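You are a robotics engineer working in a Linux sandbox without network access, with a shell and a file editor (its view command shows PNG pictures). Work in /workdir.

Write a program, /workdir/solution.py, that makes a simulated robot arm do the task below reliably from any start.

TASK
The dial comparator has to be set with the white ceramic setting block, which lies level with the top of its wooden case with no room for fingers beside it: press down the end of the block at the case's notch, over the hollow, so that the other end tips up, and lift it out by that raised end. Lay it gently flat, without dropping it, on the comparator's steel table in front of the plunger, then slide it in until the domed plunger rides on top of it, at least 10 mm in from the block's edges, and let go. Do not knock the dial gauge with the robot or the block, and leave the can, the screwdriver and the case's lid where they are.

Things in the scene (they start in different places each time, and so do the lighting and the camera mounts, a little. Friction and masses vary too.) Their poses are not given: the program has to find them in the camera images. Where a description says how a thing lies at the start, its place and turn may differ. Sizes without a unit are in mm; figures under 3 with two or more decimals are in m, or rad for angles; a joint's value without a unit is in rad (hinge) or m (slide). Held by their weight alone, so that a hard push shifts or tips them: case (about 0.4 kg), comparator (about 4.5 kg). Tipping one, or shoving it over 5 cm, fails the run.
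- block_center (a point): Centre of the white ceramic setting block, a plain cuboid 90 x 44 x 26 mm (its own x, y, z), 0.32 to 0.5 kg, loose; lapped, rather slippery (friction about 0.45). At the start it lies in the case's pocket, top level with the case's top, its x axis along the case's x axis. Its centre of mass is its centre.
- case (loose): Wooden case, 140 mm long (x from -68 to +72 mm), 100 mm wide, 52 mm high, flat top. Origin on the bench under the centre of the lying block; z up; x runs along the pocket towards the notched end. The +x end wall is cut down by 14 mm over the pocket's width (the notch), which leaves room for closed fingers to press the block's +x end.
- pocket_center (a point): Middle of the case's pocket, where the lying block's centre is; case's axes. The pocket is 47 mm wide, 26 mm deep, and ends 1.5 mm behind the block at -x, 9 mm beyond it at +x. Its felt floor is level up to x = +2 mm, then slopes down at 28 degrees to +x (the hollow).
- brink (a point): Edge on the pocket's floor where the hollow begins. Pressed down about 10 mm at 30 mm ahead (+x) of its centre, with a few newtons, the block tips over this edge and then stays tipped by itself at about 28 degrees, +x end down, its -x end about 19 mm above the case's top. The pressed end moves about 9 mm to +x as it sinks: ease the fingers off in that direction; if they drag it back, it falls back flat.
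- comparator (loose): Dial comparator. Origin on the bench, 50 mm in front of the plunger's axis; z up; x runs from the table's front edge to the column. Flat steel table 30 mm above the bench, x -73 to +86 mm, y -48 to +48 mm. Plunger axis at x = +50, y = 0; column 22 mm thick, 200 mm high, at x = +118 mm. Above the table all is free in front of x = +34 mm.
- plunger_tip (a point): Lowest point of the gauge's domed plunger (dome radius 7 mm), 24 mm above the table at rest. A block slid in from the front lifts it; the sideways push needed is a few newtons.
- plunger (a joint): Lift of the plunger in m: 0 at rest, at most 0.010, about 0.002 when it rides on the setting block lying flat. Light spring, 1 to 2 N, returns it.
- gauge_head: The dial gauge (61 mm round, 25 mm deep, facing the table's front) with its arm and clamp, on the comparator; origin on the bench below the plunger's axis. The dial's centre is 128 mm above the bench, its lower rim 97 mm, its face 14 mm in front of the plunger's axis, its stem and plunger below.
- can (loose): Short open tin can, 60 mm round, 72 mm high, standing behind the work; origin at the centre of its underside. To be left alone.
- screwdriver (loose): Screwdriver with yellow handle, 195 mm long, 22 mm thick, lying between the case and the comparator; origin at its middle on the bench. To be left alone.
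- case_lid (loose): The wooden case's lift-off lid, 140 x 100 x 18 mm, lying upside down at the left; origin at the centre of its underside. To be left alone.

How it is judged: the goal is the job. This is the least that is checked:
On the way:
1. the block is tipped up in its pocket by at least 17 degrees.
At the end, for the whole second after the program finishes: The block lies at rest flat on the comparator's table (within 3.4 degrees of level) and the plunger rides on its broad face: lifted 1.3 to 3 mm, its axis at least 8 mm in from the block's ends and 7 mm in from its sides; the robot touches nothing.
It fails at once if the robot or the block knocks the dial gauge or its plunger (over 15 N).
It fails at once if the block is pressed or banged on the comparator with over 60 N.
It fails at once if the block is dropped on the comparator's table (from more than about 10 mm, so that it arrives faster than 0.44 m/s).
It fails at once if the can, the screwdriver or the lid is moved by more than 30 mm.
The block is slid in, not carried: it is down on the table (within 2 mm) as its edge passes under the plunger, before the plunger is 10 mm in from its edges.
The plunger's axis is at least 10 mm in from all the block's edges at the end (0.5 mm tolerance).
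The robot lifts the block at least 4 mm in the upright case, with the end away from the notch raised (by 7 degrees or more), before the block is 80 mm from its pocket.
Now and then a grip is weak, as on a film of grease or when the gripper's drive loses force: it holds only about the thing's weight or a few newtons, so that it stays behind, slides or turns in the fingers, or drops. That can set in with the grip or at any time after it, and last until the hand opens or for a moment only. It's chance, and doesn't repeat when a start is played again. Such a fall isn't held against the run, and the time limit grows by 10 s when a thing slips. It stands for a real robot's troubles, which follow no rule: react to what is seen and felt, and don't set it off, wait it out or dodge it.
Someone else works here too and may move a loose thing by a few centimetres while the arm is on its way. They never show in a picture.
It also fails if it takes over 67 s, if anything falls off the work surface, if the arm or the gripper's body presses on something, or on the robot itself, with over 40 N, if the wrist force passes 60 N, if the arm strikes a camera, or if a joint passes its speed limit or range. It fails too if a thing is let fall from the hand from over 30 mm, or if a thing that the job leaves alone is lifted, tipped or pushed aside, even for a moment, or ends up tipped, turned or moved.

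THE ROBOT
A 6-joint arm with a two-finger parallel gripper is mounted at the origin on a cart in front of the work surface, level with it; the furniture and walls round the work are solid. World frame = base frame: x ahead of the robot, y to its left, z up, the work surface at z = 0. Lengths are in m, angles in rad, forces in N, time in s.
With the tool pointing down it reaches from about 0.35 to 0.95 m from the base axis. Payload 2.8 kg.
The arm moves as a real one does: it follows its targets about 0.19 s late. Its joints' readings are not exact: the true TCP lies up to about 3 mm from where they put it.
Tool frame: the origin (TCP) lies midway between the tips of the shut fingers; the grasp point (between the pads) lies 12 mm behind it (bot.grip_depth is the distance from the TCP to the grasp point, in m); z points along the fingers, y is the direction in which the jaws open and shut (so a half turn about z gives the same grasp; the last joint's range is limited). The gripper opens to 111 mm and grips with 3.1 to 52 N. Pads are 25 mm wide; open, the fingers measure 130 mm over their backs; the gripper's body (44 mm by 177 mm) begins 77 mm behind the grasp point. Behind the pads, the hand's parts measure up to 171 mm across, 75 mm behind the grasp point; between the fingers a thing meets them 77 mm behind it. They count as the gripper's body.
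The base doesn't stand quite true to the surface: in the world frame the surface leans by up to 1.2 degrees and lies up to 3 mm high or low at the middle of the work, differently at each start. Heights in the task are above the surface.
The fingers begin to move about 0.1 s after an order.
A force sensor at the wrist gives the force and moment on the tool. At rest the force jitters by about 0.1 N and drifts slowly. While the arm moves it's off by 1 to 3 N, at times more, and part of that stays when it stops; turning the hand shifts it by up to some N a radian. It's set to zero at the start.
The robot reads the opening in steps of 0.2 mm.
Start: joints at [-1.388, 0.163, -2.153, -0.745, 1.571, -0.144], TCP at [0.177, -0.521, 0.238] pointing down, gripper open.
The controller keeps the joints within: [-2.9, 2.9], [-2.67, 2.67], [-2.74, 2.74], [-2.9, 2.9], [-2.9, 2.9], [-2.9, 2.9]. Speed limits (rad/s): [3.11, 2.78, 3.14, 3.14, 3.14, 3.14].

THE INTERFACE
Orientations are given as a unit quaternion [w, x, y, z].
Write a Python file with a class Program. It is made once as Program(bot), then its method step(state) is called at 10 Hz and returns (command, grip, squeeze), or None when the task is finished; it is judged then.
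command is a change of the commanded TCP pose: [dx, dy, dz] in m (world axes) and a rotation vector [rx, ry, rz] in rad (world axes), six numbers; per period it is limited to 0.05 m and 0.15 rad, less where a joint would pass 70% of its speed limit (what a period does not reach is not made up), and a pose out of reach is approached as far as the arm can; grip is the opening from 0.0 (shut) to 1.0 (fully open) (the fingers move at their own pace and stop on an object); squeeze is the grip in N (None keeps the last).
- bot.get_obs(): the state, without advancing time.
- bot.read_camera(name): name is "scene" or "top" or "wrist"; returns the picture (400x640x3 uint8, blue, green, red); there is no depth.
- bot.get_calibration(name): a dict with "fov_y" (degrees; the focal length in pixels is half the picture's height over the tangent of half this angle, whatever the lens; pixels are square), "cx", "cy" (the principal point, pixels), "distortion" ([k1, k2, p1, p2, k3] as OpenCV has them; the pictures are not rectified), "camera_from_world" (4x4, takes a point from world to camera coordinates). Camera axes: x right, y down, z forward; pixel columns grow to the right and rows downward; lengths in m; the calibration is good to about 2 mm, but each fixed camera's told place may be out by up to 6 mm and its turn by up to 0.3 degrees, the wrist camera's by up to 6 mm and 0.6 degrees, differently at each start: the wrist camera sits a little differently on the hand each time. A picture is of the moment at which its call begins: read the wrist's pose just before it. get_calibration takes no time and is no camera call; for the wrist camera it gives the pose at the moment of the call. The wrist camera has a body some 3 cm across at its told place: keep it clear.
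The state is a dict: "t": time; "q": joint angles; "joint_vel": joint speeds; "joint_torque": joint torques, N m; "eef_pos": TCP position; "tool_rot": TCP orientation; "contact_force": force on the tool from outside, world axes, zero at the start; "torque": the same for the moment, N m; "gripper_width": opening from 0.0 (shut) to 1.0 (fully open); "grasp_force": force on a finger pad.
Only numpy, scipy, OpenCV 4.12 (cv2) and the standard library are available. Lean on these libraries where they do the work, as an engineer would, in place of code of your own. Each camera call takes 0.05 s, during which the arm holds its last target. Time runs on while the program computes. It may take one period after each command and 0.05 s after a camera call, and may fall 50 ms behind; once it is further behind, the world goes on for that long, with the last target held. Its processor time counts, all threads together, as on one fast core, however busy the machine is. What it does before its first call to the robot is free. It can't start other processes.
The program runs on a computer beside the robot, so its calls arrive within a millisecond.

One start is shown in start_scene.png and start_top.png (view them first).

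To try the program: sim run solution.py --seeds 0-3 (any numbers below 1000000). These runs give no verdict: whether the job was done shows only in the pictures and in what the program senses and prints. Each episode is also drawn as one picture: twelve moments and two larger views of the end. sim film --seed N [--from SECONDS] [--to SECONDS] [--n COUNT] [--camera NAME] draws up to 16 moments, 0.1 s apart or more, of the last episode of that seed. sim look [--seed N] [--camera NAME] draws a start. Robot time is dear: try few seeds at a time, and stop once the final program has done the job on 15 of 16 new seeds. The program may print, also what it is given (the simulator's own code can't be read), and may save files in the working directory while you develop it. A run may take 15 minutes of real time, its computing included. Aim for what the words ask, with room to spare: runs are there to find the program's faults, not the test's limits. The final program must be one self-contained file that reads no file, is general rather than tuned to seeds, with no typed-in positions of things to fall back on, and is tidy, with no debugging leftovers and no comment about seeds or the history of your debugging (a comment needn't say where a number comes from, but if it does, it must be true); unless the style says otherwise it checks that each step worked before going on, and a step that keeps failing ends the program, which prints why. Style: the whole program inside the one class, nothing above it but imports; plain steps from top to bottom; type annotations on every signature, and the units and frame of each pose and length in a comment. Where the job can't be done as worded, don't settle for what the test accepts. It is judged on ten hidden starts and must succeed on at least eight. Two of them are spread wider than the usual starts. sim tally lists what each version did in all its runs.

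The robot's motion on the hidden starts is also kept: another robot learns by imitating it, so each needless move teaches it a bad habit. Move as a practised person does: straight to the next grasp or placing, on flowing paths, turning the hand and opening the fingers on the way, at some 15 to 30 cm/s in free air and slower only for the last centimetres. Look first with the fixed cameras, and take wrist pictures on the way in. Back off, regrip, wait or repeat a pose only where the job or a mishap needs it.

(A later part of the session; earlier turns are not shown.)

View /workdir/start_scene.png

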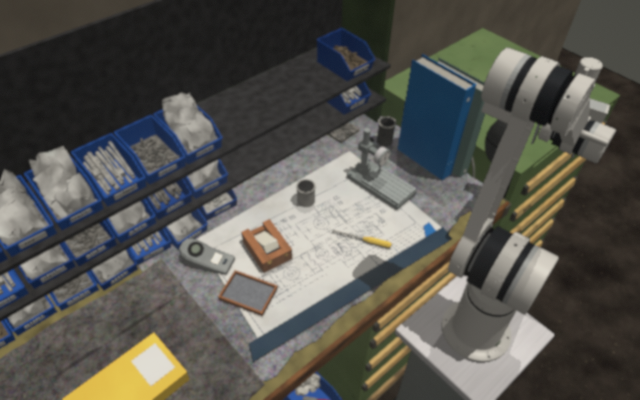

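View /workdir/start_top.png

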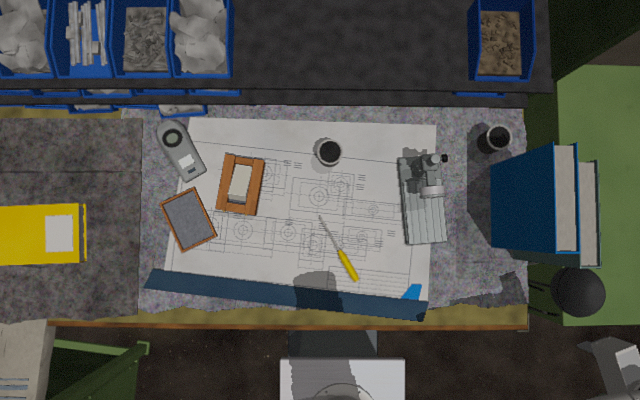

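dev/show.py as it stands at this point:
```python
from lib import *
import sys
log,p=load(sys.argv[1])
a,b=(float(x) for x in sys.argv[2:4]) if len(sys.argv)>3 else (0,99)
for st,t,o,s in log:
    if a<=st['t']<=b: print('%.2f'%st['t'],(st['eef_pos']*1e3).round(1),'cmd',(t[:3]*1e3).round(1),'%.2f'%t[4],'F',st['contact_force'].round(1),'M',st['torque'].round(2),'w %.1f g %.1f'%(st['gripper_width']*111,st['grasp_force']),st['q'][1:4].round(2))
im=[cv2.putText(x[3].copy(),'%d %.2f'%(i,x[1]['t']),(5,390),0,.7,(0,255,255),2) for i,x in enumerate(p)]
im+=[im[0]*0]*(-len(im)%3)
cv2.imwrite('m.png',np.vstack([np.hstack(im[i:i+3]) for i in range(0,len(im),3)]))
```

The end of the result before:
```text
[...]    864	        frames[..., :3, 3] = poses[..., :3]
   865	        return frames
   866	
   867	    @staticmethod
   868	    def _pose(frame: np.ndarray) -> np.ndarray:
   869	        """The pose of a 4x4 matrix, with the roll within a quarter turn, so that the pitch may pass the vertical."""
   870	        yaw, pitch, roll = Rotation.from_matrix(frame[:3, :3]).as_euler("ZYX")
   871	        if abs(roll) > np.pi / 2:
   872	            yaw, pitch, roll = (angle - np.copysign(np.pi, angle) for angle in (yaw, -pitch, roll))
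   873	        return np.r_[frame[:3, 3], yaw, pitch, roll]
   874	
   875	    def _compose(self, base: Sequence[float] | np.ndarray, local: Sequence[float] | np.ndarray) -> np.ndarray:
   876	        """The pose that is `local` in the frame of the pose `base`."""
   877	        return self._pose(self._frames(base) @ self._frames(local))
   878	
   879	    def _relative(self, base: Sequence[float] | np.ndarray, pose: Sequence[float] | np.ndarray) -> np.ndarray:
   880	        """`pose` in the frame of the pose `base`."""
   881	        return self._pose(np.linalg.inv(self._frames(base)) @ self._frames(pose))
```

```bash
cd /workdir && sed -n 628,696p solution.py; sim tally; cat dev/mk.py
```

View /workdir/start_scene.png

```text
            self.mount_error = -offset[:3]

    def _find_case(self, view: View, guess: np.ndarray | None) -> tuple[np.ndarray, float]:
        """The case's pose and the quality of the fit (0 to 1), near `guess` or anywhere on the bench."""
        def rim(x: np.ndarray, y: np.ndarray) -> np.ndarray:
            """Weights for wood at (x, y) in the case frame."""
            inside, around = ((abs(x - 0.002) < 0.070 + extra) & (abs(y) < 0.050 + extra) for extra in (0, 0.012))
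            return 1.5 * inside - 0.5 * around - 2.0 * ((abs(x - 0.004) < 0.045) & (abs(y) < 0.022))

        picture, projection = view
        blue, green, red = cv2.split(cv2.GaussianBlur(picture, (0, 0), 0.8))
        redness = red - green
        wood = np.nan_to_num((redness / (red + green + blue + 10) - 0.05) / 0.05).clip(0, 1)
        pose = self._sweep(wood, projection, rim, self.CASE_TOP, guess, np.radians(6), 0.004)[0]
        for gap in (4.0, 2.5 if guess is None else 1.2):  # mm, like the rounded outline in the case frame below
            edges = [self._edge((-67.2, -46, 51), (-67.2, 46, 51), (gap, 0, 0), 16),
                     self._edge((71.2, -18, 37), (71.2, 18, 37), (-gap, 0, 0), 6)]
            for side in (-1, 1):
                edges += [self._edge((-64, 49.4 * side, 51), (68, 49.4 * side, 51), (0, -gap * side, 0), 20),
                          self._edge((-64, 50 * side, 0), (68, 50 * side, 0), (0, -gap * side, 0), 8),
                          self._edge((71.2, 27 * side, 51), (71.2, 47 * side, 51), (-gap, 0, 0), 6),
                          self._edge((-42, 23.5 * side, 52), (45, 23.5 * side, 52), (0, gap * side, 0), 10)]
            pairs = np.concatenate(edges)
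            pose, quality = self._climb(lambda poses: np.tanh(self._contrast(redness, projection, poses, pairs) / 25).mean(1),
                                        pose, gap * np.array([0.0005, 0.0005, 0 if guess is None else 0.0007, 0.007, 0, 0]))
        return pose, quality

    def _find_comparator(self, view: View, guess: np.ndarray | None, reach: float = 0.06) -> tuple[np.ndarray, float]:
        """The comparator's pose and the quality of the fit (0 to about 2), within `reach` of `guess` or anywhere."""
        def stripes(x: np.ndarray, y: np.ndarray) -> np.ndarray:
            """Weights for dark lines at (x, y) in the comparator frame."""
            return np.cos(2 * np.pi * y / self.GROOVE_PITCH) * (abs(y) < 2.5 * self.GROOVE_PITCH) * (abs(x + 0.012) < 0.06)

        def shown(mark: str, poses: np.ndarray, contrast: float) -> np.ndarray:
            """How clearly (-1 to 1) a mark shows for each pose, given its usual contrast in log brightness."""
            return np.tanh(self._contrast(shade, projection, poses, marks[mark]) / contrast)

        def score(poses: np.ndarray) -> np.ndarray:
            grooves = np.minimum(*np.split(shown("grooves", poses, 0.08), 2, axis=1)).mean(1)
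            outline, knob = shown("outline", poses, 0.2).mean(1), shown("knob", poses, 0.8).mean(1)
            if guess is None:  # the top camera sees the dial edge-on
                return grooves + outline + 0.4 * knob
            return grooves + 0.5 * outline + 0.3 * knob + shown("dial", poses, 0.4).mean(1)

        def shifted(pose: np.ndarray, xs: Sequence[float], ys: Sequence[float], turns: Sequence[float] = (0.0,)) -> np.ndarray:
            """Poses shifted in the comparator frame and turned about the plunger's axis."""
            x, y, turn = np.array(list(itertools.product(xs, ys, turns))).T
            local = np.c_[x + self.PLUNGER[0] * (1 - np.cos(turn)), y - self.PLUNGER[0] * np.sin(turn), 0 * x]
            return pose + np.c_[local @ self._frames(pose)[:3, :3].T, turn, 0 * x, 0 * x]

        picture, projection = view
        raw = np.log(picture @ np.full(3, 1 / 3, np.float32) + 10)
        shade = cv2.GaussianBlur(raw, (0, 0), 0.6)
        marks = self._comparator_marks(3.0 if guess is None else 2.0)
        steps = np.array([0.002, 0.001, 0.0 if guess is None else 0.003, 0.01, 0, 0])
        along = np.arange(-reach, reach, 0.002)
        groups = []
        if reach > self.GROOVE_PITCH:  # start from the grooves, which leave the place along them open
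            lines = np.nan_to_num(np.tanh((cv2.medianBlur(np.nan_to_num(raw), 5) - raw) / 0.06))
            for start in self._sweep(lines, projection, stripes, self.TABLE_TOP, guess, np.radians(3), 0.003)[:3 if guess is None else 1]:
                start, _ = self._climb(score, start, steps * [0, 1, 1, 1, 0, 0], 1)
                groups.append(shifted(start, along, self.GROOVE_PITCH * np.arange(-2, 3)))
        if guess is not None:  # start from the guess, and from the dial, which leaves the turn open
            groups.append(shifted(guess, np.arange(-0.004, 0.005, 0.002), np.arange(-0.004, 0.005, 0.001), (-0.02, 0, 0.02)))
            poses = shifted(guess, along, along)
            dial = poses[shown("dial", poses, 0.4).mean(1).argmax()]
            groups.append(shifted(dial, [0.0], np.arange(-0.004, 0.005, 0.001), np.arange(-3 * reach, 3 * reach, 0.012)))
        return max((self._climb(score, poses[score(poses).argmax()], steps) for poses in groups), key=lambda fit: fit[1])

version 1, dev/probe0.py: 1 runs, on seeds 0; peak wrist force 0 N, highest fall 0 mm, largest shift of a thing to be left alone 0 mm
version 2, dev/probe1.py: 1 runs, on seeds 0; peak wrist force 1 N, highest fall 0 mm, largest shift of a thing to be left alone 0 mm
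version 3, dev/run.py: 1 runs, on seeds 0; peak wrist force 43 N, highest fall 0 mm, largest shift of a thing to be left alone 0 mm
version 4, dev/run.py: 3 runs, on seeds 1-3; peak wrist force 61 N, highest fall 0 mm, largest shift of a thing to be left alone 0 mm
version 5, dev/run.py: 4 runs, on seeds 1,17,35,44; peak wrist force 60 N, highest fall 0 mm, largest shift of a thing to be left alone 0 mm
version 6, dev/run.py: 5 runs, on seeds 11-12,20,37,44; peak wrist force 42 N, highest fall 1 mm, largest shift of a thing to be left alone 0 mm
version 7, dev/run.py: 2 runs, on seeds 11,37; peak wrist force 36 N, highest fall 0 mm, largest shift of a thing to be left alone 0 mm
version 8, dev/run.py: 2 runs, on seeds 4-5; peak wrist force 45 N, highest fall 27 mm, largest shift of a thing to be left alone 28 mm
version 9, dev/run.py: 1 runs, on seeds 6; peak wrist force 11 N, highest fall 0 mm, largest shift of a thing to be left alone 0 mm
version 10, dev/run.py: 1 runs, on seeds 37; peak wrist force 14 N, highest fall 0 mm, largest shift of a thing to be left alone 0 mm
version 11, dev/run.py: 2 runs, on seeds 4-5; peak wrist force 13 N, highest fall 28 mm, largest shift of a thing to be left alone 0 mm
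version 12, dev/run.py: 2 runs, on seeds 7-8; peak wrist force 14 N, highest fall 21 mm, largest shift of a thing to be left alone 43 mm
The program as it stands hasn't run.
import sys
from ed import *
open('/workdir/dev/run.py','w').write(open('/workdir/solution.py').read()+open('/workdir/dev/logwrap.py').read())
if 'touch' in sys.argv:
    ed('[-0.021, 0, 0.055,','[-0.021, 0, 0.057,','''        self.opening = 0.0
        self.squeeze = self.SLIDING if''','''        for _ in range(25):
            if touched(): break
            yield self._order(self.target-[0,0,.0007,0,0,0])
        print('TOUCH above vision top',(self._hand()[2]-self.case[2]-.052)*1e3,'hover est',self._hz,'mount',self.mount_error*1e3)
        yield self._order(np.r_[self.target[:2], self._hand()[2] + 0.004, self.target[3:]])
        yield from self._wait(.3)
        self.opening = 0.0
        self.squeeze = self.SLIDING if''','        touched = self._pushed_back(6.0)\n','        touched = self._pushed_back(4.0); self._hz=self.case[2]\n',"(self._hand()[2]-self.case[2]-.052)*1e3,'hover est',self._hz,","(self._hand()[2]-self.case[2]-.052)*1e3,'vs hover est',(self._hand()[2]-self._hz-.052)*1e3,",path='/workdir/dev/run.py')
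if 'blind' in sys.argv: ed('            self.held = held\n','            print("would update",self.state["t"],held,self.held)\n',path='/workdir/dev/run.py')
for a in sys.argv:
    if a.startswith('WEAK'): ed('WEAK=None',a,path='/workdir/dev/run.py')
```

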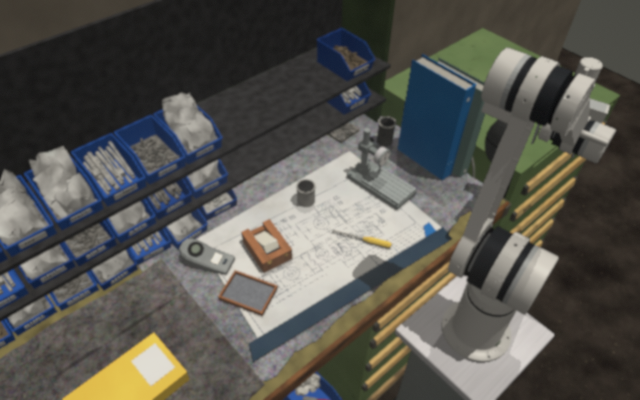

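```bash
cd /workdir && cat dev/logwrap.py && python3 dev/mk.py 'WEAK=(1.3,99)' && sim run dev/run.py --seeds 4
```

```text


import pickle as _pk, os as _os, time as _tm
class _Bot:
    def __init__(s,b): s.b=b; s.pics=[]; s.grip_depth=b.grip_depth
    def get_obs(s): return s.b.get_obs()
    def get_calibration(s,n): return s.b.get_calibration(n)
    def read_camera(s,n):
        st=s.b.get_obs(); c=s.b.get_calibration(n); im=s.b.read_camera(n); s.pics.append((n,st,c,im)); return im
_P=Program
class Program(_P):
    def __init__(s,bot): s._log=[]; super().__init__(_Bot(bot))
    def step(s,st):
        if not hasattr(s,'_f'):
            for k in range(1000):
                try: s._f=open(f'/workdir/data/r{k}.pkl','xb'); break
                except FileExistsError: pass
            print('log',k)
        try:
            return super().step(st)
        finally:
            _pk.dump(((st,s.target.copy(),s.opening,s.squeeze),s.bot.pics),s._f); s._f.flush(); s.bot.pics=[]
    def _view(s,n):
        v=super()._view(n); s.bot.pics[-1]+=(dict(case=s.case.copy(),comp=s.comparator.copy(),held=s.held,block=s.block.copy(),lie=s.lie,mount=s.mount_error),); return v
_Q=Program
WEAK=None
class Program(_Q):
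    _t0=None;_over=False
    def step(s,st):
        c=super().step(st)
        if WEAK and c is not None and not s._over:
            if s._t0 is None and s.held is not None: s._t0=st['t']
            if s._t0 is not None and st['t']>=s._t0+WEAK[0]:
                if c[1]>0 or st['t']>s._t0+WEAK[0]+WEAK[1]: s._over=True
                else: c=(c[0],c[1],3.1)
        return c
seed 4: ran (19.26 s, 0.66 s of it while the program computed)
  peaks (forces smoothed over 0.04 s; joint_speed as a share of its limit): {'wrist_N': 11.74, 'joint_speed': 0.37}
  printed:
    log 23
    At 6.7 s: the block has slipped out of the fingers.
    Done: the plunger is 20 mm in from the block's edges; the needle is not legible.
seed 4 drawn, picture: /workdir/pics/film_26_4.png
1 run
```

View /workdir/pics/film_26_4.png

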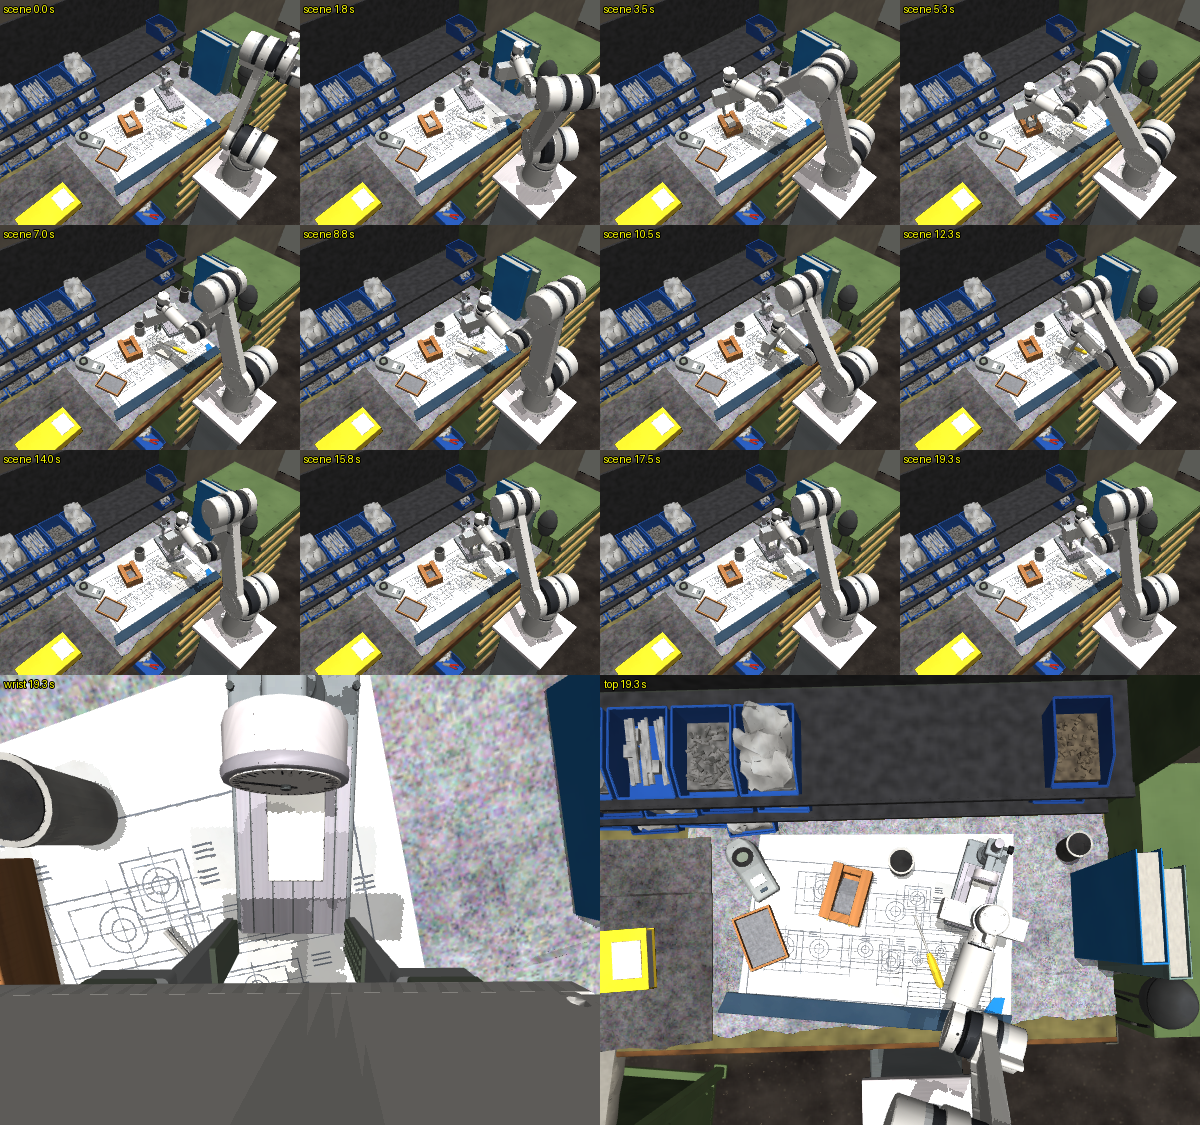

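```bash
cd /workdir && python3 dev/mk.py 'WEAK=(4.6,99)' && sim run dev/run.py --seeds 35; python3 dev/show.py 24 4 30 | head -150
```

```text
seed 35: ran (15.55 s, 0.05 s of it while the program computed)
  peaks (forces smoothed over 0.04 s; joint_speed as a share of its limit): {'wrist_N': 15.5, 'joint_speed': 0.3}; upsets: ['comparator was moved 22 mm at 8.9 s']
  printed:
    log 24
    Done: the plunger is 21 mm in from the block's edges; the needle has turned by 63 degrees.
seed 35 drawn, picture: /workdir/pics/film_27_35.png
1 run
4.05 [ 608.1 -229.    62.9] cmd [ 611.2 -227.5   49.8] -0.26 F [0.4 0.3 0.4] M [-0.03  0.15 -0.  ] w 0.4 g 0.0 [ 0.79 -2.1  -1.5 ]
4.15 [ 609.4 -228.5   58.2] cmd [ 612.2 -227.2   46.1] -0.26 F [-0.4  0.5 -0.1] M [-0.04  0.16  0.02] w 0.4 g 0.0 [ 0.81 -2.1  -1.51]
4.25 [ 610.7 -228.2   54.1] cmd [ 613.1 -226.9   43. ] -0.26 F [-0.1  0.3  0. ] M [-0.05  0.16  0.02] w 0.4 g 0.0 [ 0.82 -2.09 -1.51]
4.35 [ 611.8 -227.8   50.2] cmd [ 613.6 -226.8   41. ] -0.26 F [-0.8  0.1  0.8] M [-0.03  0.07  0.01] w 0.4 g 0.2 [ 0.83 -2.09 -1.52]
4.45 [ 612.6 -227.3   46.4] cmd [ 613.8 -226.7   40.3] -0.26 F [-0.5 -0.7 -0.1] M [-0.05  0.19  0.02] w 0.4 g 0.0 [ 0.84 -2.08 -1.53]
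4.55 [ 613.2 -227.    43.4] cmd [ 614.2 -226.6   42.1] -0.26 F [ 0.   0.5 -0.3] M [-0.05  0.16  0.02] w 0.4 g 0.0 [ 0.85 -2.08 -1.53]
4.65 [ 613.7 -226.8   41.7] cmd [ 615.1 -226.3   46.9] -0.26 F [-0.6  0.4  1.4] M [-0.02  0.18  0.03] w 0.4 g 0.6 [ 0.85 -2.08 -1.53]
4.75 [ 614.1 -226.8   41.7] cmd [ 616.2 -225.9   53.4] -0.26 F [-0.1 -0.3  0.6] M [-0.03  0.17  0.01] w 0.4 g 0.1 [ 0.86 -2.08 -1.54]
4.85 [ 614.4 -226.6   42.3] cmd [ 617.4 -225.6   60.6] -0.26 F [-0.9  0.   0.1] M [-0.08  0.18 -0.01] w 0.4 g 0.0 [ 0.85 -2.08 -1.53]
4.95 [ 614.7 -226.1   45.8] cmd [ 618.2 -225.3   67.2] -0.26 F [-0.   0.5 -0.1] M [-0.05  0.19  0.01] w 0.4 g 0.0 [ 0.84 -2.08 -1.52]
5.05 [ 616.5 -226.2   54.3] cmd [ 618.6 -225.2   72.3] -0.26 F [ 0.7 -1.1 -0.4] M [-0.06  0.16 -0.  ] w 0.4 g 0.0 [ 0.82 -2.08 -1.5 ]
5.15 [ 618.3 -226.3   63.4] cmd [ 615.  -226.3   76.2] -0.25 F [-0.2  0.4  0.6] M [-0.06  0.17  0.01] w 0.4 g 0.0 [ 0.8  -2.08 -1.49]
5.25 [ 619.2 -226.5   70.3] cmd [ 605.8 -229.3   80.3] -0.21 F [0.6 0.4 0.6] M [-0.05  0.15  0.02] w 0.4 g 0.0 [ 0.79 -2.08 -1.47]
5.35 [ 618.2 -227.4   74.7] cmd [ 593.3 -233.3   84.1] -0.16 F [-0.7 -0.1 -0.2] M [-0.04  0.14  0.02] w 8.0 g 0.0 [ 0.77 -2.08 -1.45]
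5.45 [ 613.9 -229.5   78.7] cmd [ 579.6 -237.8   87.6] -0.10 F [ 0.9 -0.2 -0.1] M [-0.07  0.12 -0.  ] w 19.9 g 0.0 [ 0.75 -2.08 -1.41]
5.55 [ 605.  -231.8   82.6] cmd [ 567.  -241.8   90.4] -0.05 F [-0.3 -1.1 -0.9] M [-0.05  0.1  -0.01] w 32.1 g 0.0 [ 0.72 -2.08 -1.36]
5.65 [ 594.  -234.8   87.2] cmd [ 557.8 -244.8   92.2] -0.01 F [ 1.7 -0.2  1.5] M [-0.06  0.07  0.01] w 44.2 g 0.0 [ 0.68 -2.09 -1.3 ]
5.75 [ 582.6 -238.    91.7] cmd [ 554.3 -246.    92.9] 0.00 F [ 0.1 -0.8  0.5] M [-0.01  0.06  0.01] w 56.6 g 0.0 [ 0.65 -2.1  -1.24]
5.85 [ 572.5 -240.7   95.2] cmd [ 554.3 -246.    91.5] -0.00 F [ 0.2 -0.6 -0.7] M [ 0.    0.06 -0.01] w 67.4 g 0.0 [ 0.62 -2.1  -1.19]
6.00 [ 563.5 -242.9   97.6] cmd [ 554.3 -246.    87.7] -0.00 F [ 0.5 -0.1  0.3] M [0.   0.02 0.  ] w 69.9 g 0.0 [ 0.6  -2.1  -1.15]
6.10 [ 559.3 -244.    95.7] cmd [ 554.4 -245.9   82.3] -0.00 F [-0.2  0.1 -0.1] M [0.03 0.   0.02] w 70.1 g 0.0 [ 0.6  -2.1  -1.14]
6.20 [ 557.3 -245.4   94.5] cmd [ 554.5 -245.9   75.8] -0.00 F [-0.1  0.1 -0.4] M [-0.02  0.01  0.01] w 70.1 g 0.0 [ 0.6  -2.11 -1.14]
6.30 [ 555.3 -245.7   89.5] cmd [ 554.5 -245.9   69. ] -0.00 F [ 0.4 -0.2 -0.1] M [ 0.03 -0.    0.01] w 70.1 g 0.0 [ 0.6  -2.11 -1.14]
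6.40 [ 554.9 -246.1   82.6] cmd [ 554.6 -245.9   62.6] -0.00 F [-0.5  0.1 -0. ] M [0.   0.   0.01] w 70.1 g 0.0 [ 0.62 -2.11 -1.16]
6.50 [ 554.3 -246.    74.4] cmd [ 554.7 -245.9   57.1] -0.00 F [-0.9  0.4  1.5] M [-0.   -0.03 -0.01] w 70.1 g 0.0 [ 0.64 -2.11 -1.18]
6.60 [ 554.2 -246.1   67.3] cmd [ 554.7 -245.9   53.3] -0.00 F [ 0.2 -0.  -0.4] M [-0.   -0.01 -0.  ] w 70.1 g 0.0 [ 0.66 -2.11 -1.2 ]
6.70 [ 554.3 -246.1   61.3] cmd [ 554.7 -245.9   51.9] 0.00 F [ 0.3 -0.1 -1.3] M [0.01 0.   0.01] w 70.1 g 0.0 [ 0.68 -2.11 -1.21]
6.80 [ 554.2 -246.    56.5] cmd [ 554.7 -245.9   51.9] 0.00 F [-0.1  1.4 -0.5] M [0.01 0.02 0.01] w 70.1 g 0.0 [ 0.69 -2.11 -1.23]
6.90 [ 554.1 -246.    53.5] cmd [ 554.7 -245.9   51.9] 0.00 F [-0.1  0.3 -0.6] M [ 0.01 -0.01  0.02] w 70.1 g 0.0 [ 0.7  -2.11 -1.23]
7.00 [ 554.2 -246.1   52.5] cmd [ 554.7 -245.9   51.9] 0.00 F [0.  0.6 0.1] M [ 0.03 -0.01 -0.01] w 70.1 g 0.0 [ 0.7  -2.11 -1.24]
7.15 [ 554.5 -246.2   52.8] cmd [ 554.7 -245.9   51.9] 0.00 F [-0.1  0.3  0.3] M [-0.01 -0.01  0.01] w 70.1 g 0.0 [ 0.7  -2.11 -1.24]
7.25 [ 554.6 -246.3   52.8] cmd [ 554.7 -245.9   51.9] 0.00 F [0.1 0.6 0.2] M [ 0.01 -0.    0.01] w 62.3 g 0.0 [ 0.7  -2.11 -1.24]
7.35 [ 554.6 -246.3   52.9] cmd [ 554.7 -245.9   51.9] 0.00 F [0.2 0.4 0. ] M [ 0.   -0.02  0.01] w 50.6 g 0.0 [ 0.7  -2.11 -1.24]
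7.45 [ 554.6 -246.4   52.9] cmd [ 554.7 -245.9   56.3] 0.00 F [ 0.2 -0.1 -0.3] M [-0.09 -0.05 -0.01] w 43.6 g 52.0 [ 0.7  -2.11 -1.24]
7.55 [ 554.6 -246.4   52.9] cmd [ 554.5 -246.1   67.2] 0.00 F [ 0.5 -0.1 -0.4] M [-0.11 -0.08 -0.03] w 43.6 g 52.0 [ 0.7  -2.11 -1.24]
7.65 [ 554.6 -246.4   53. ] cmd [ 554.2 -246.2   81.6] 0.00 F [ 0.6 -0.1 -1.8] M [-0.09 -0.1  -0.03] w 43.6 g 52.0 [ 0.7  -2.11 -1.24]
7.75 [ 553.  -245.5   55.5] cmd [ 553.8 -246.4   96.3] 0.00 F [ 0.9 -1.9 -5.7] M [-0.42  0.06 -0.04] w 43.6 g 51.9 [ 0.69 -2.11 -1.22]
7.85 [ 553.3 -245.6   67.7] cmd [ 553.3 -246.5  108.1] 0.00 F [-0.3 -0.5 -4.3] M [-0.01  0.08 -0.  ] w 43.6 g 52.0 [ 0.66 -2.11 -1.19]
7.95 [ 554.  -246.    84.1] cmd [ 552.8 -246.5  113.9] 0.00 F [ 0.4 -0.4 -1.8] M [-0.04  0.1   0.01] w 43.6 g 52.0 [ 0.62 -2.11 -1.16]
8.05 [ 553.5 -246.1   98. ] cmd [ 552.2 -243.6  115.6] -0.00 F [ 0.7 -0.4 -2.8] M [-0.02  0.11  0.01] w 43.6 g 52.0 [ 0.58 -2.11 -1.12]
8.20 [ 552.  -246.2  110.6] cmd [ 551.2 -235.2  117. ] -0.01 F [ 0.1  0.3 -2.9] M [-0.03  0.13 -0.  ] w 43.6 g 52.0 [ 0.55 -2.11 -1.09]
8.30 [ 551.8 -246.   113.9] cmd [ 550.  -222.1  118.3] -0.02 F [-0.6  0.2 -4.7] M [0.   0.16 0.02] w 43.6 g 52.0 [ 0.54 -2.11 -1.08]
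8.40 [ 551.5 -245.4  116.4] cmd [ 548.7 -205.   119.3] -0.03 F [-0.5 -1.8 -3.5] M [-0.25  0.05 -0.02] w 43.6 g 52.0 [ 0.53 -2.11 -1.08]
8.50 [ 548.7 -235.   115.9] cmd [ 547.2 -184.8  120.2] -0.04 F [-0.1 -0.3 -4.1] M [-0.12  0.16  0.  ] w 43.6 g 52.0 [ 0.52 -2.13 -1.09]
8.60 [ 548.3 -219.7  117.8] cmd [ 545.5 -162.   121. ] -0.06 F [ 0.1 -0.1 -5.7] M [-0.08  0.1   0.  ] w 43.6 g 52.0 [ 0.51 -2.16 -1.11]
8.70 [ 547.5 -201.6  119.3] cmd [ 543.8 -137.5  121.6] -0.08 F [-0.4 -0.5 -4.2] M [-0.08  0.16  0.01] w 43.6 g 52.0 [ 0.5  -2.19 -1.14]
8.80 [ 546.2 -181.1  120.3] cmd [ 542.1 -111.9  122. ] -0.09 F [-0.2 -1.9 -2.5] M [-0.07  0.14  0.  ] w 43.6 g 52.0 [ 0.49 -2.22 -1.18]
8.90 [ 544.9 -158.3  121.1] cmd [540.4 -86.  122.4] -0.11 F [-1.3 -0.8 -5.2] M [-0.07  0.19 -0.  ] w 43.6 g 52.0 [ 0.49 -2.26 -1.22]
9.00 [ 543.4 -134.   121.7] cmd [538.8 -60.6 122.6] -0.13 F [-0.9 -0.9 -3.4] M [-0.05  0.23 -0.  ] w 43.6 g 52.0 [ 0.48 -2.29 -1.27]
9.10 [ 541.9 -108.7  122.3] cmd [537.2 -36.4 122.8] -0.15 F [-0.6  0.2 -3.7] M [-0.03  0.25 -0.  ] w 43.6 g 52.0 [ 0.48 -2.33 -1.32]
9.20 [540.8 -83.5 124.1] cmd [535.9 -14.1 122.8] -0.16 F [-0.9 -0.3 -4.7] M [-0.01  0.29  0.02] w 43.6 g 52.0 [ 0.48 -2.36 -1.37]
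9.30 [540.3 -58.8 127.2] cmd [534.7   5.6 122.9] -0.18 F [ 1.4  0.2 -3.3] M [-0.02  0.31 -0.  ] w 43.6 g 52.0 [ 0.48 -2.38 -1.43]
9.40 [539.2 -34.7 128.2] cmd [533.2  27.1 122.4] -0.19 F [-1.6  0.3 -2.6] M [-0.    0.32  0.01] w 43.6 g 52.0 [ 0.49 -2.41 -1.48]
9.55 [536.9  -4.9 127.2] cmd [531.4  52.1 121.2] -0.22 F [-1.   0.7 -2.9] M [0.   0.38 0.01] w 43.6 g 52.0 [ 0.51 -2.43 -1.53]
9.65 [536.3  11.3 127.8] cmd [529.5  75.8 119.3] -0.24 F [-0.3 -2.2 -4.2] M [-0.11  0.38 -0.03] w 43.6 g 52.0 [ 0.52 -2.44 -1.57]
9.75 [535.4  32.  127.9] cmd [528.1  93.6 117. ] -0.26 F [-0.5 -0.5 -4.6] M [-0.07  0.4  -0.02] w 43.6 g 52.0 [ 0.53 -2.45 -1.62]
9.85 [533.7  55.1 126.2] cmd [527.5 100.6 114.4] -0.26 F [-2.6  0.5 -3.3] M [0.04 0.43 0.01] w 43.6 g 52.0 [ 0.56 -2.46 -1.68]
9.95 [531.7  76.2 123.4] cmd [528.6 100.6 110.1] -0.26 F [-1.2  0.1 -3. ] M [0.11 0.46 0.04] w 43.6 g 52.0 [ 0.59 -2.46 -1.73]
10.10 [529.3  94.8 118.8] cmd [531.4 100.8 103.4] -0.26 F [-0.2  1.1 -3.4] M [0.12 0.55 0.07] w 43.6 g 52.0 [ 0.62 -2.47 -1.77]
10.20 [529.   98.3 116.1] cmd [535.2 101.   95.2] -0.26 F [-0.   0.1 -2.6] M [0.05 0.45 0.01] w 43.6 g 52.0 [ 0.63 -2.47 -1.79]
10.30 [528.   99.  109.7] cmd [539.4 101.2  86.3] -0.26 F [-1.8 -0.8 -3.4] M [ 0.02  0.59 -0.  ] w 43.6 g 52.0 [ 0.65 -2.47 -1.81]
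10.40 [530.7  99.4 101.7] cmd [543.4 101.4  77.7] -0.26 F [-0.4  0.4 -2.8] M [ 0.01  0.5  -0.01] w 43.6 g 52.0 [ 0.68 -2.46 -1.83]
10.50 [535.3  99.9  93. ] cmd [546.5 101.5  70.3] -0.26 F [-0.4  0.5 -3. ] M [0.01 0.47 0.01] w 43.6 g 52.0 [ 0.72 -2.44 -1.85]
10.60 [539.  100.2  83.7] cmd [548.  101.6  64.9] -0.26 F [-0.4 -0.2 -3.9] M [0.03 0.51 0.02] w 43.6 g 52.0 [ 0.75 -2.42 -1.86]
10.70 [542.7 100.5  75.7] cmd [548.5 101.4  61.3] -0.26 F [-1.3 -0.  -4. ] M [0.   0.49 0.02] w 43.6 g 52.0 [ 0.78 -2.41 -1.88]
10.85 [546.1 100.8  66.8] cmd [548.8 101.   58.4] -0.26 F [-0.2 -0.2 -3.8] M [0.   0.5  0.02] w 43.6 g 52.0 [ 0.81 -2.4  -1.89]
10.95 [547.6 100.9  64.2] cmd [548.9 100.6  55.9] -0.26 F [ 0.2  0.9 -4.2] M [0.03 0.5  0.01] w 43.6 g 52.0 [ 0.82 -2.39 -1.9 ]
11.05 [548.8 101.   62.5] cmd [549.  100.4  53.4] -0.26 F [-0.8 -0.1  0.5] M [-0.08  0.24 -0.01] w 43.6 g 52.0 [ 0.83 -2.39 -1.91]
11.15 [549.6 101.   60.3] cmd [547.8 100.4  50.6] -0.26 F [-2.3  0.4  4.6] M [-0.16  0.01 -0.06] w 43.6 g 52.0 [ 0.84 -2.38 -1.92]
11.25 [548.9 101.   56.5] cmd [546.5 100.4  48.4] -0.26 F [-1.2  0.2 -0.7] M [-0.01  0.34  0.  ] w 44.0 g 8.0 [ 0.85 -2.38 -1.92]
11.35 [548.2 101.   53.6] cmd [546.6 100.4  46.6] -0.26 F [-1.   0.3 -0.2] M [0.03 0.35 0.02] w 44.0 g 8.0 [ 0.86 -2.38 -1.93]
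11.45 [547.5 101.1  51. ] cmd [546.8 100.4  44.8] -0.26 F [-0.8 -0.3 -1.3] M [-0.05  0.33 -0.04] w 44.0 g 8.0 [ 0.87 -2.38 -1.94]
11.55 [546.7 101.1  48.6] cmd [547.  100.4  43.2] -0.26 F [-0.7 -0.6 -1.7] M [-0.07  0.22 -0.05] w 44.0 g 8.0 [ 0.88 -2.38 -1.95]
11.65 [546.2 101.3  46.7] cmd [547.4 100.4  41.6] -0.26 F [-1.3 -0.  -1.1] M [-0.02  0.34 -0.04] w 44.0 g 8.0 [ 0.88 -2.38 -1.95]
11.75 [547.4 101.3  46.4] cmd [549.9 100.3  44.4] -0.26 F [-5.5 -0.6 10.3] M [-0.09  0.52 -0.04] w 44.0 g 8.0 [ 0.89 -2.38 -1.96]
11.90 [548.3 101.3  45.1] cmd [553.6 100.2  44.4] -0.26 F [-6.3 -0.9 14.4] M [-0.18  0.56 -0.08] w 44.0 g 11.0 [ 0.89 -2.38 -1.97]
12.00 [549.4 101.4  45.2] cmd [558.  100.1  44. ] -0.26 F [ 0.2 -0.1 -1.9] M [0.02 0.39 0.02] w 44.0 g 11.0 [ 0.89 -2.37 -1.97]
12.10 [551.8 101.5  44.9] cmd [563.1 100.   44. ] -0.26 F [-6.7 -0.3 14.4] M [-0.06  0.57 -0.03] w 44.0 g 11.0 [ 0.89 -2.37 -1.96]
12.20 [554.3 101.4  42.9] cmd [568.4  99.8  43.8] -0.26 F [-3.  -0.1  3.7] M [0.11 0.48 0.02] w 44.0 g 3.1 [ 0.89 -2.36 -1.94]
12.30 [558.5 100.8  42.1] cmd [573.9  99.7  43.6] -0.26 F [-2.5  1.4  3. ] M [0.09 0.46 0.03] w 44.0 g 3.1 [ 0.89 -2.34 -1.93]
12.40 [563.6 100.1  42.4] cmd [579.2  99.5  43.2] -0.26 F [-0.2  0.3 -2.7] M [0.05 0.4  0.03] w 44.0 g 3.1 [ 0.89 -2.33 -1.91]
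12.50 [569.5  99.5  43.4] cmd [584.   99.4  42.8] -0.26 F [-0.2  0.3 -1.9] M [0.02 0.39 0.02] w 44.0 g 3.1 [ 0.89 -2.31 -1.89]
12.60 [574.9  99.2  43.6] cmd [588.2  99.3  42.4] -0.26 F [-1.1 -0.1 -2.3] M [0.05 0.55 0.  ] w 44.0 g 3.1 [ 0.88 -2.3  -1.88]
12.70 [580.2  99.1  43.6] cmd [591.6  99.2  42. ] -0.26 F [-1.  -0.3 -2.1] M [0.04 0.53 0.02] w 44.0 g 3.1 [ 0.88 -2.29 -1.86]
12.80 [585.   98.9  43.8] cmd [593.7  99.1  41.6] -0.26 F [-1.4  0.8 -1.5] M [0.05 0.53 0.01] w 44.0 g 3.1 [ 0.88 -2.27 -1.85]
12.90 [589.2  98.8  44. ] cmd [594.5  99.1  41.2] -0.26 F [-1.   0.2 -1.9] M [ 0.03  0.54 -0.  ] w 44.0 g 3.1 [ 0.88 -2.26 -1.84]
13.00 [592.4  98.7  44.2] cmd [594.5  99.1  40.8] -0.26 F [-1.4 -0.1 -2.6] M [0.05 0.55 0.01] w 44.0 g 3.1 [ 0.88 -2.25 -1.83]
13.10 [594.5  98.6  44.7] cmd [594.5  99.1  40.4] -0.26 F [-1.3 -0.2 -2.7] M [0.05 0.55 0.01] w 44.0 g 3.1 [ 0.88 -2.25 -1.83]
13.20 [595.5  98.7  45. ] cmd [594.5  99.1  40.4] -0.26 F [-1.3 -0.3 -2.1] M [-0.04  0.54 -0.03] w 44.0 g 3.1 [ 0.88 -2.24 -1.83]
13.30 [595.6  98.7  44.1] cmd [594.5  99.1  40.4] -0.26 F [-0.9 -0.4 -0.6] M [ 0.01  0.29 -0.01] w 44.0 g 11.0 [ 0.89 -2.24 -1.83]
13.40 [595.3  98.7  42.7] cmd [591.7  99.2  43.7] -0.26 F [-0.2  0.1 -0.4] M [0.02 0.18 0.  ] w 51.5 g 0.0 [ 0.89 -2.24 -1.83]
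13.50 [595.   98.7  41.8] cmd [584.6  99.4  52.3] -0.26 F [-0.1 -0.1 -0.2] M [-0.02  0.16  0.01] w 63.2 g 0.0 [ 0.89 -2.24 -1.83]
13.60 [594.9  98.7  41.8] cmd [574.8  99.7  64. ] -0.26 F [ 1.   0.5 -0.3] M [-0.    0.11  0.01] w 69.2 g 0.0 [ 0.89 -2.24 -1.83]
13.70 [589.4  98.5  43.7] cmd [564.2  99.9  76.8] -0.26 F [ 0.7  0.6 -0.2] M [0.01 0.15 0.01] w 69.9 g 0.0 [ 0.88 -2.26 -1.83]
13.80 [581.4  98.2  53.5] cmd [554.4 100.2  88.5] -0.26 F [-0.4  0.3 -0.2] M [0.01 0.19 0.01] w 70.1 g 0.0 [ 0.85 -2.29 -1.83]
13.90 [573.1  97.9  67.1] cmd [547.3 100.4  97.1] -0.26 F [-0.1  2.  -0.7] M [0.   0.17 0.01] w 70.1 g 0.0 [ 0.81 -2.32 -1.82]
14.00 [564.2  97.5  80.1] cmd [544.5 100.5 100.4] -0.26 F [-0.5  0.8  0.5] M [-0.    0.17  0.  ] w 70.1 g 0.0 [ 0.77 -2.36 -1.82]
14.10 [556.3  97.2  91.2] cmd [544.5 100.5 100.4] -0.26 F [ 0.  -1.3  0.1] M [ 0.01  0.21 -0.01] w 70.1 g 0.0 [ 0.73 -2.38 -1.81]
14.20 [550.9  97.   98.7] cmd [544.5 100.5 100.4] -0.26 F [-0.1  0.1 -0.1] M [0.02 0.18 0.01] w 70.1 g 0.0 [ 0.7 -2.4 -1.8]
```

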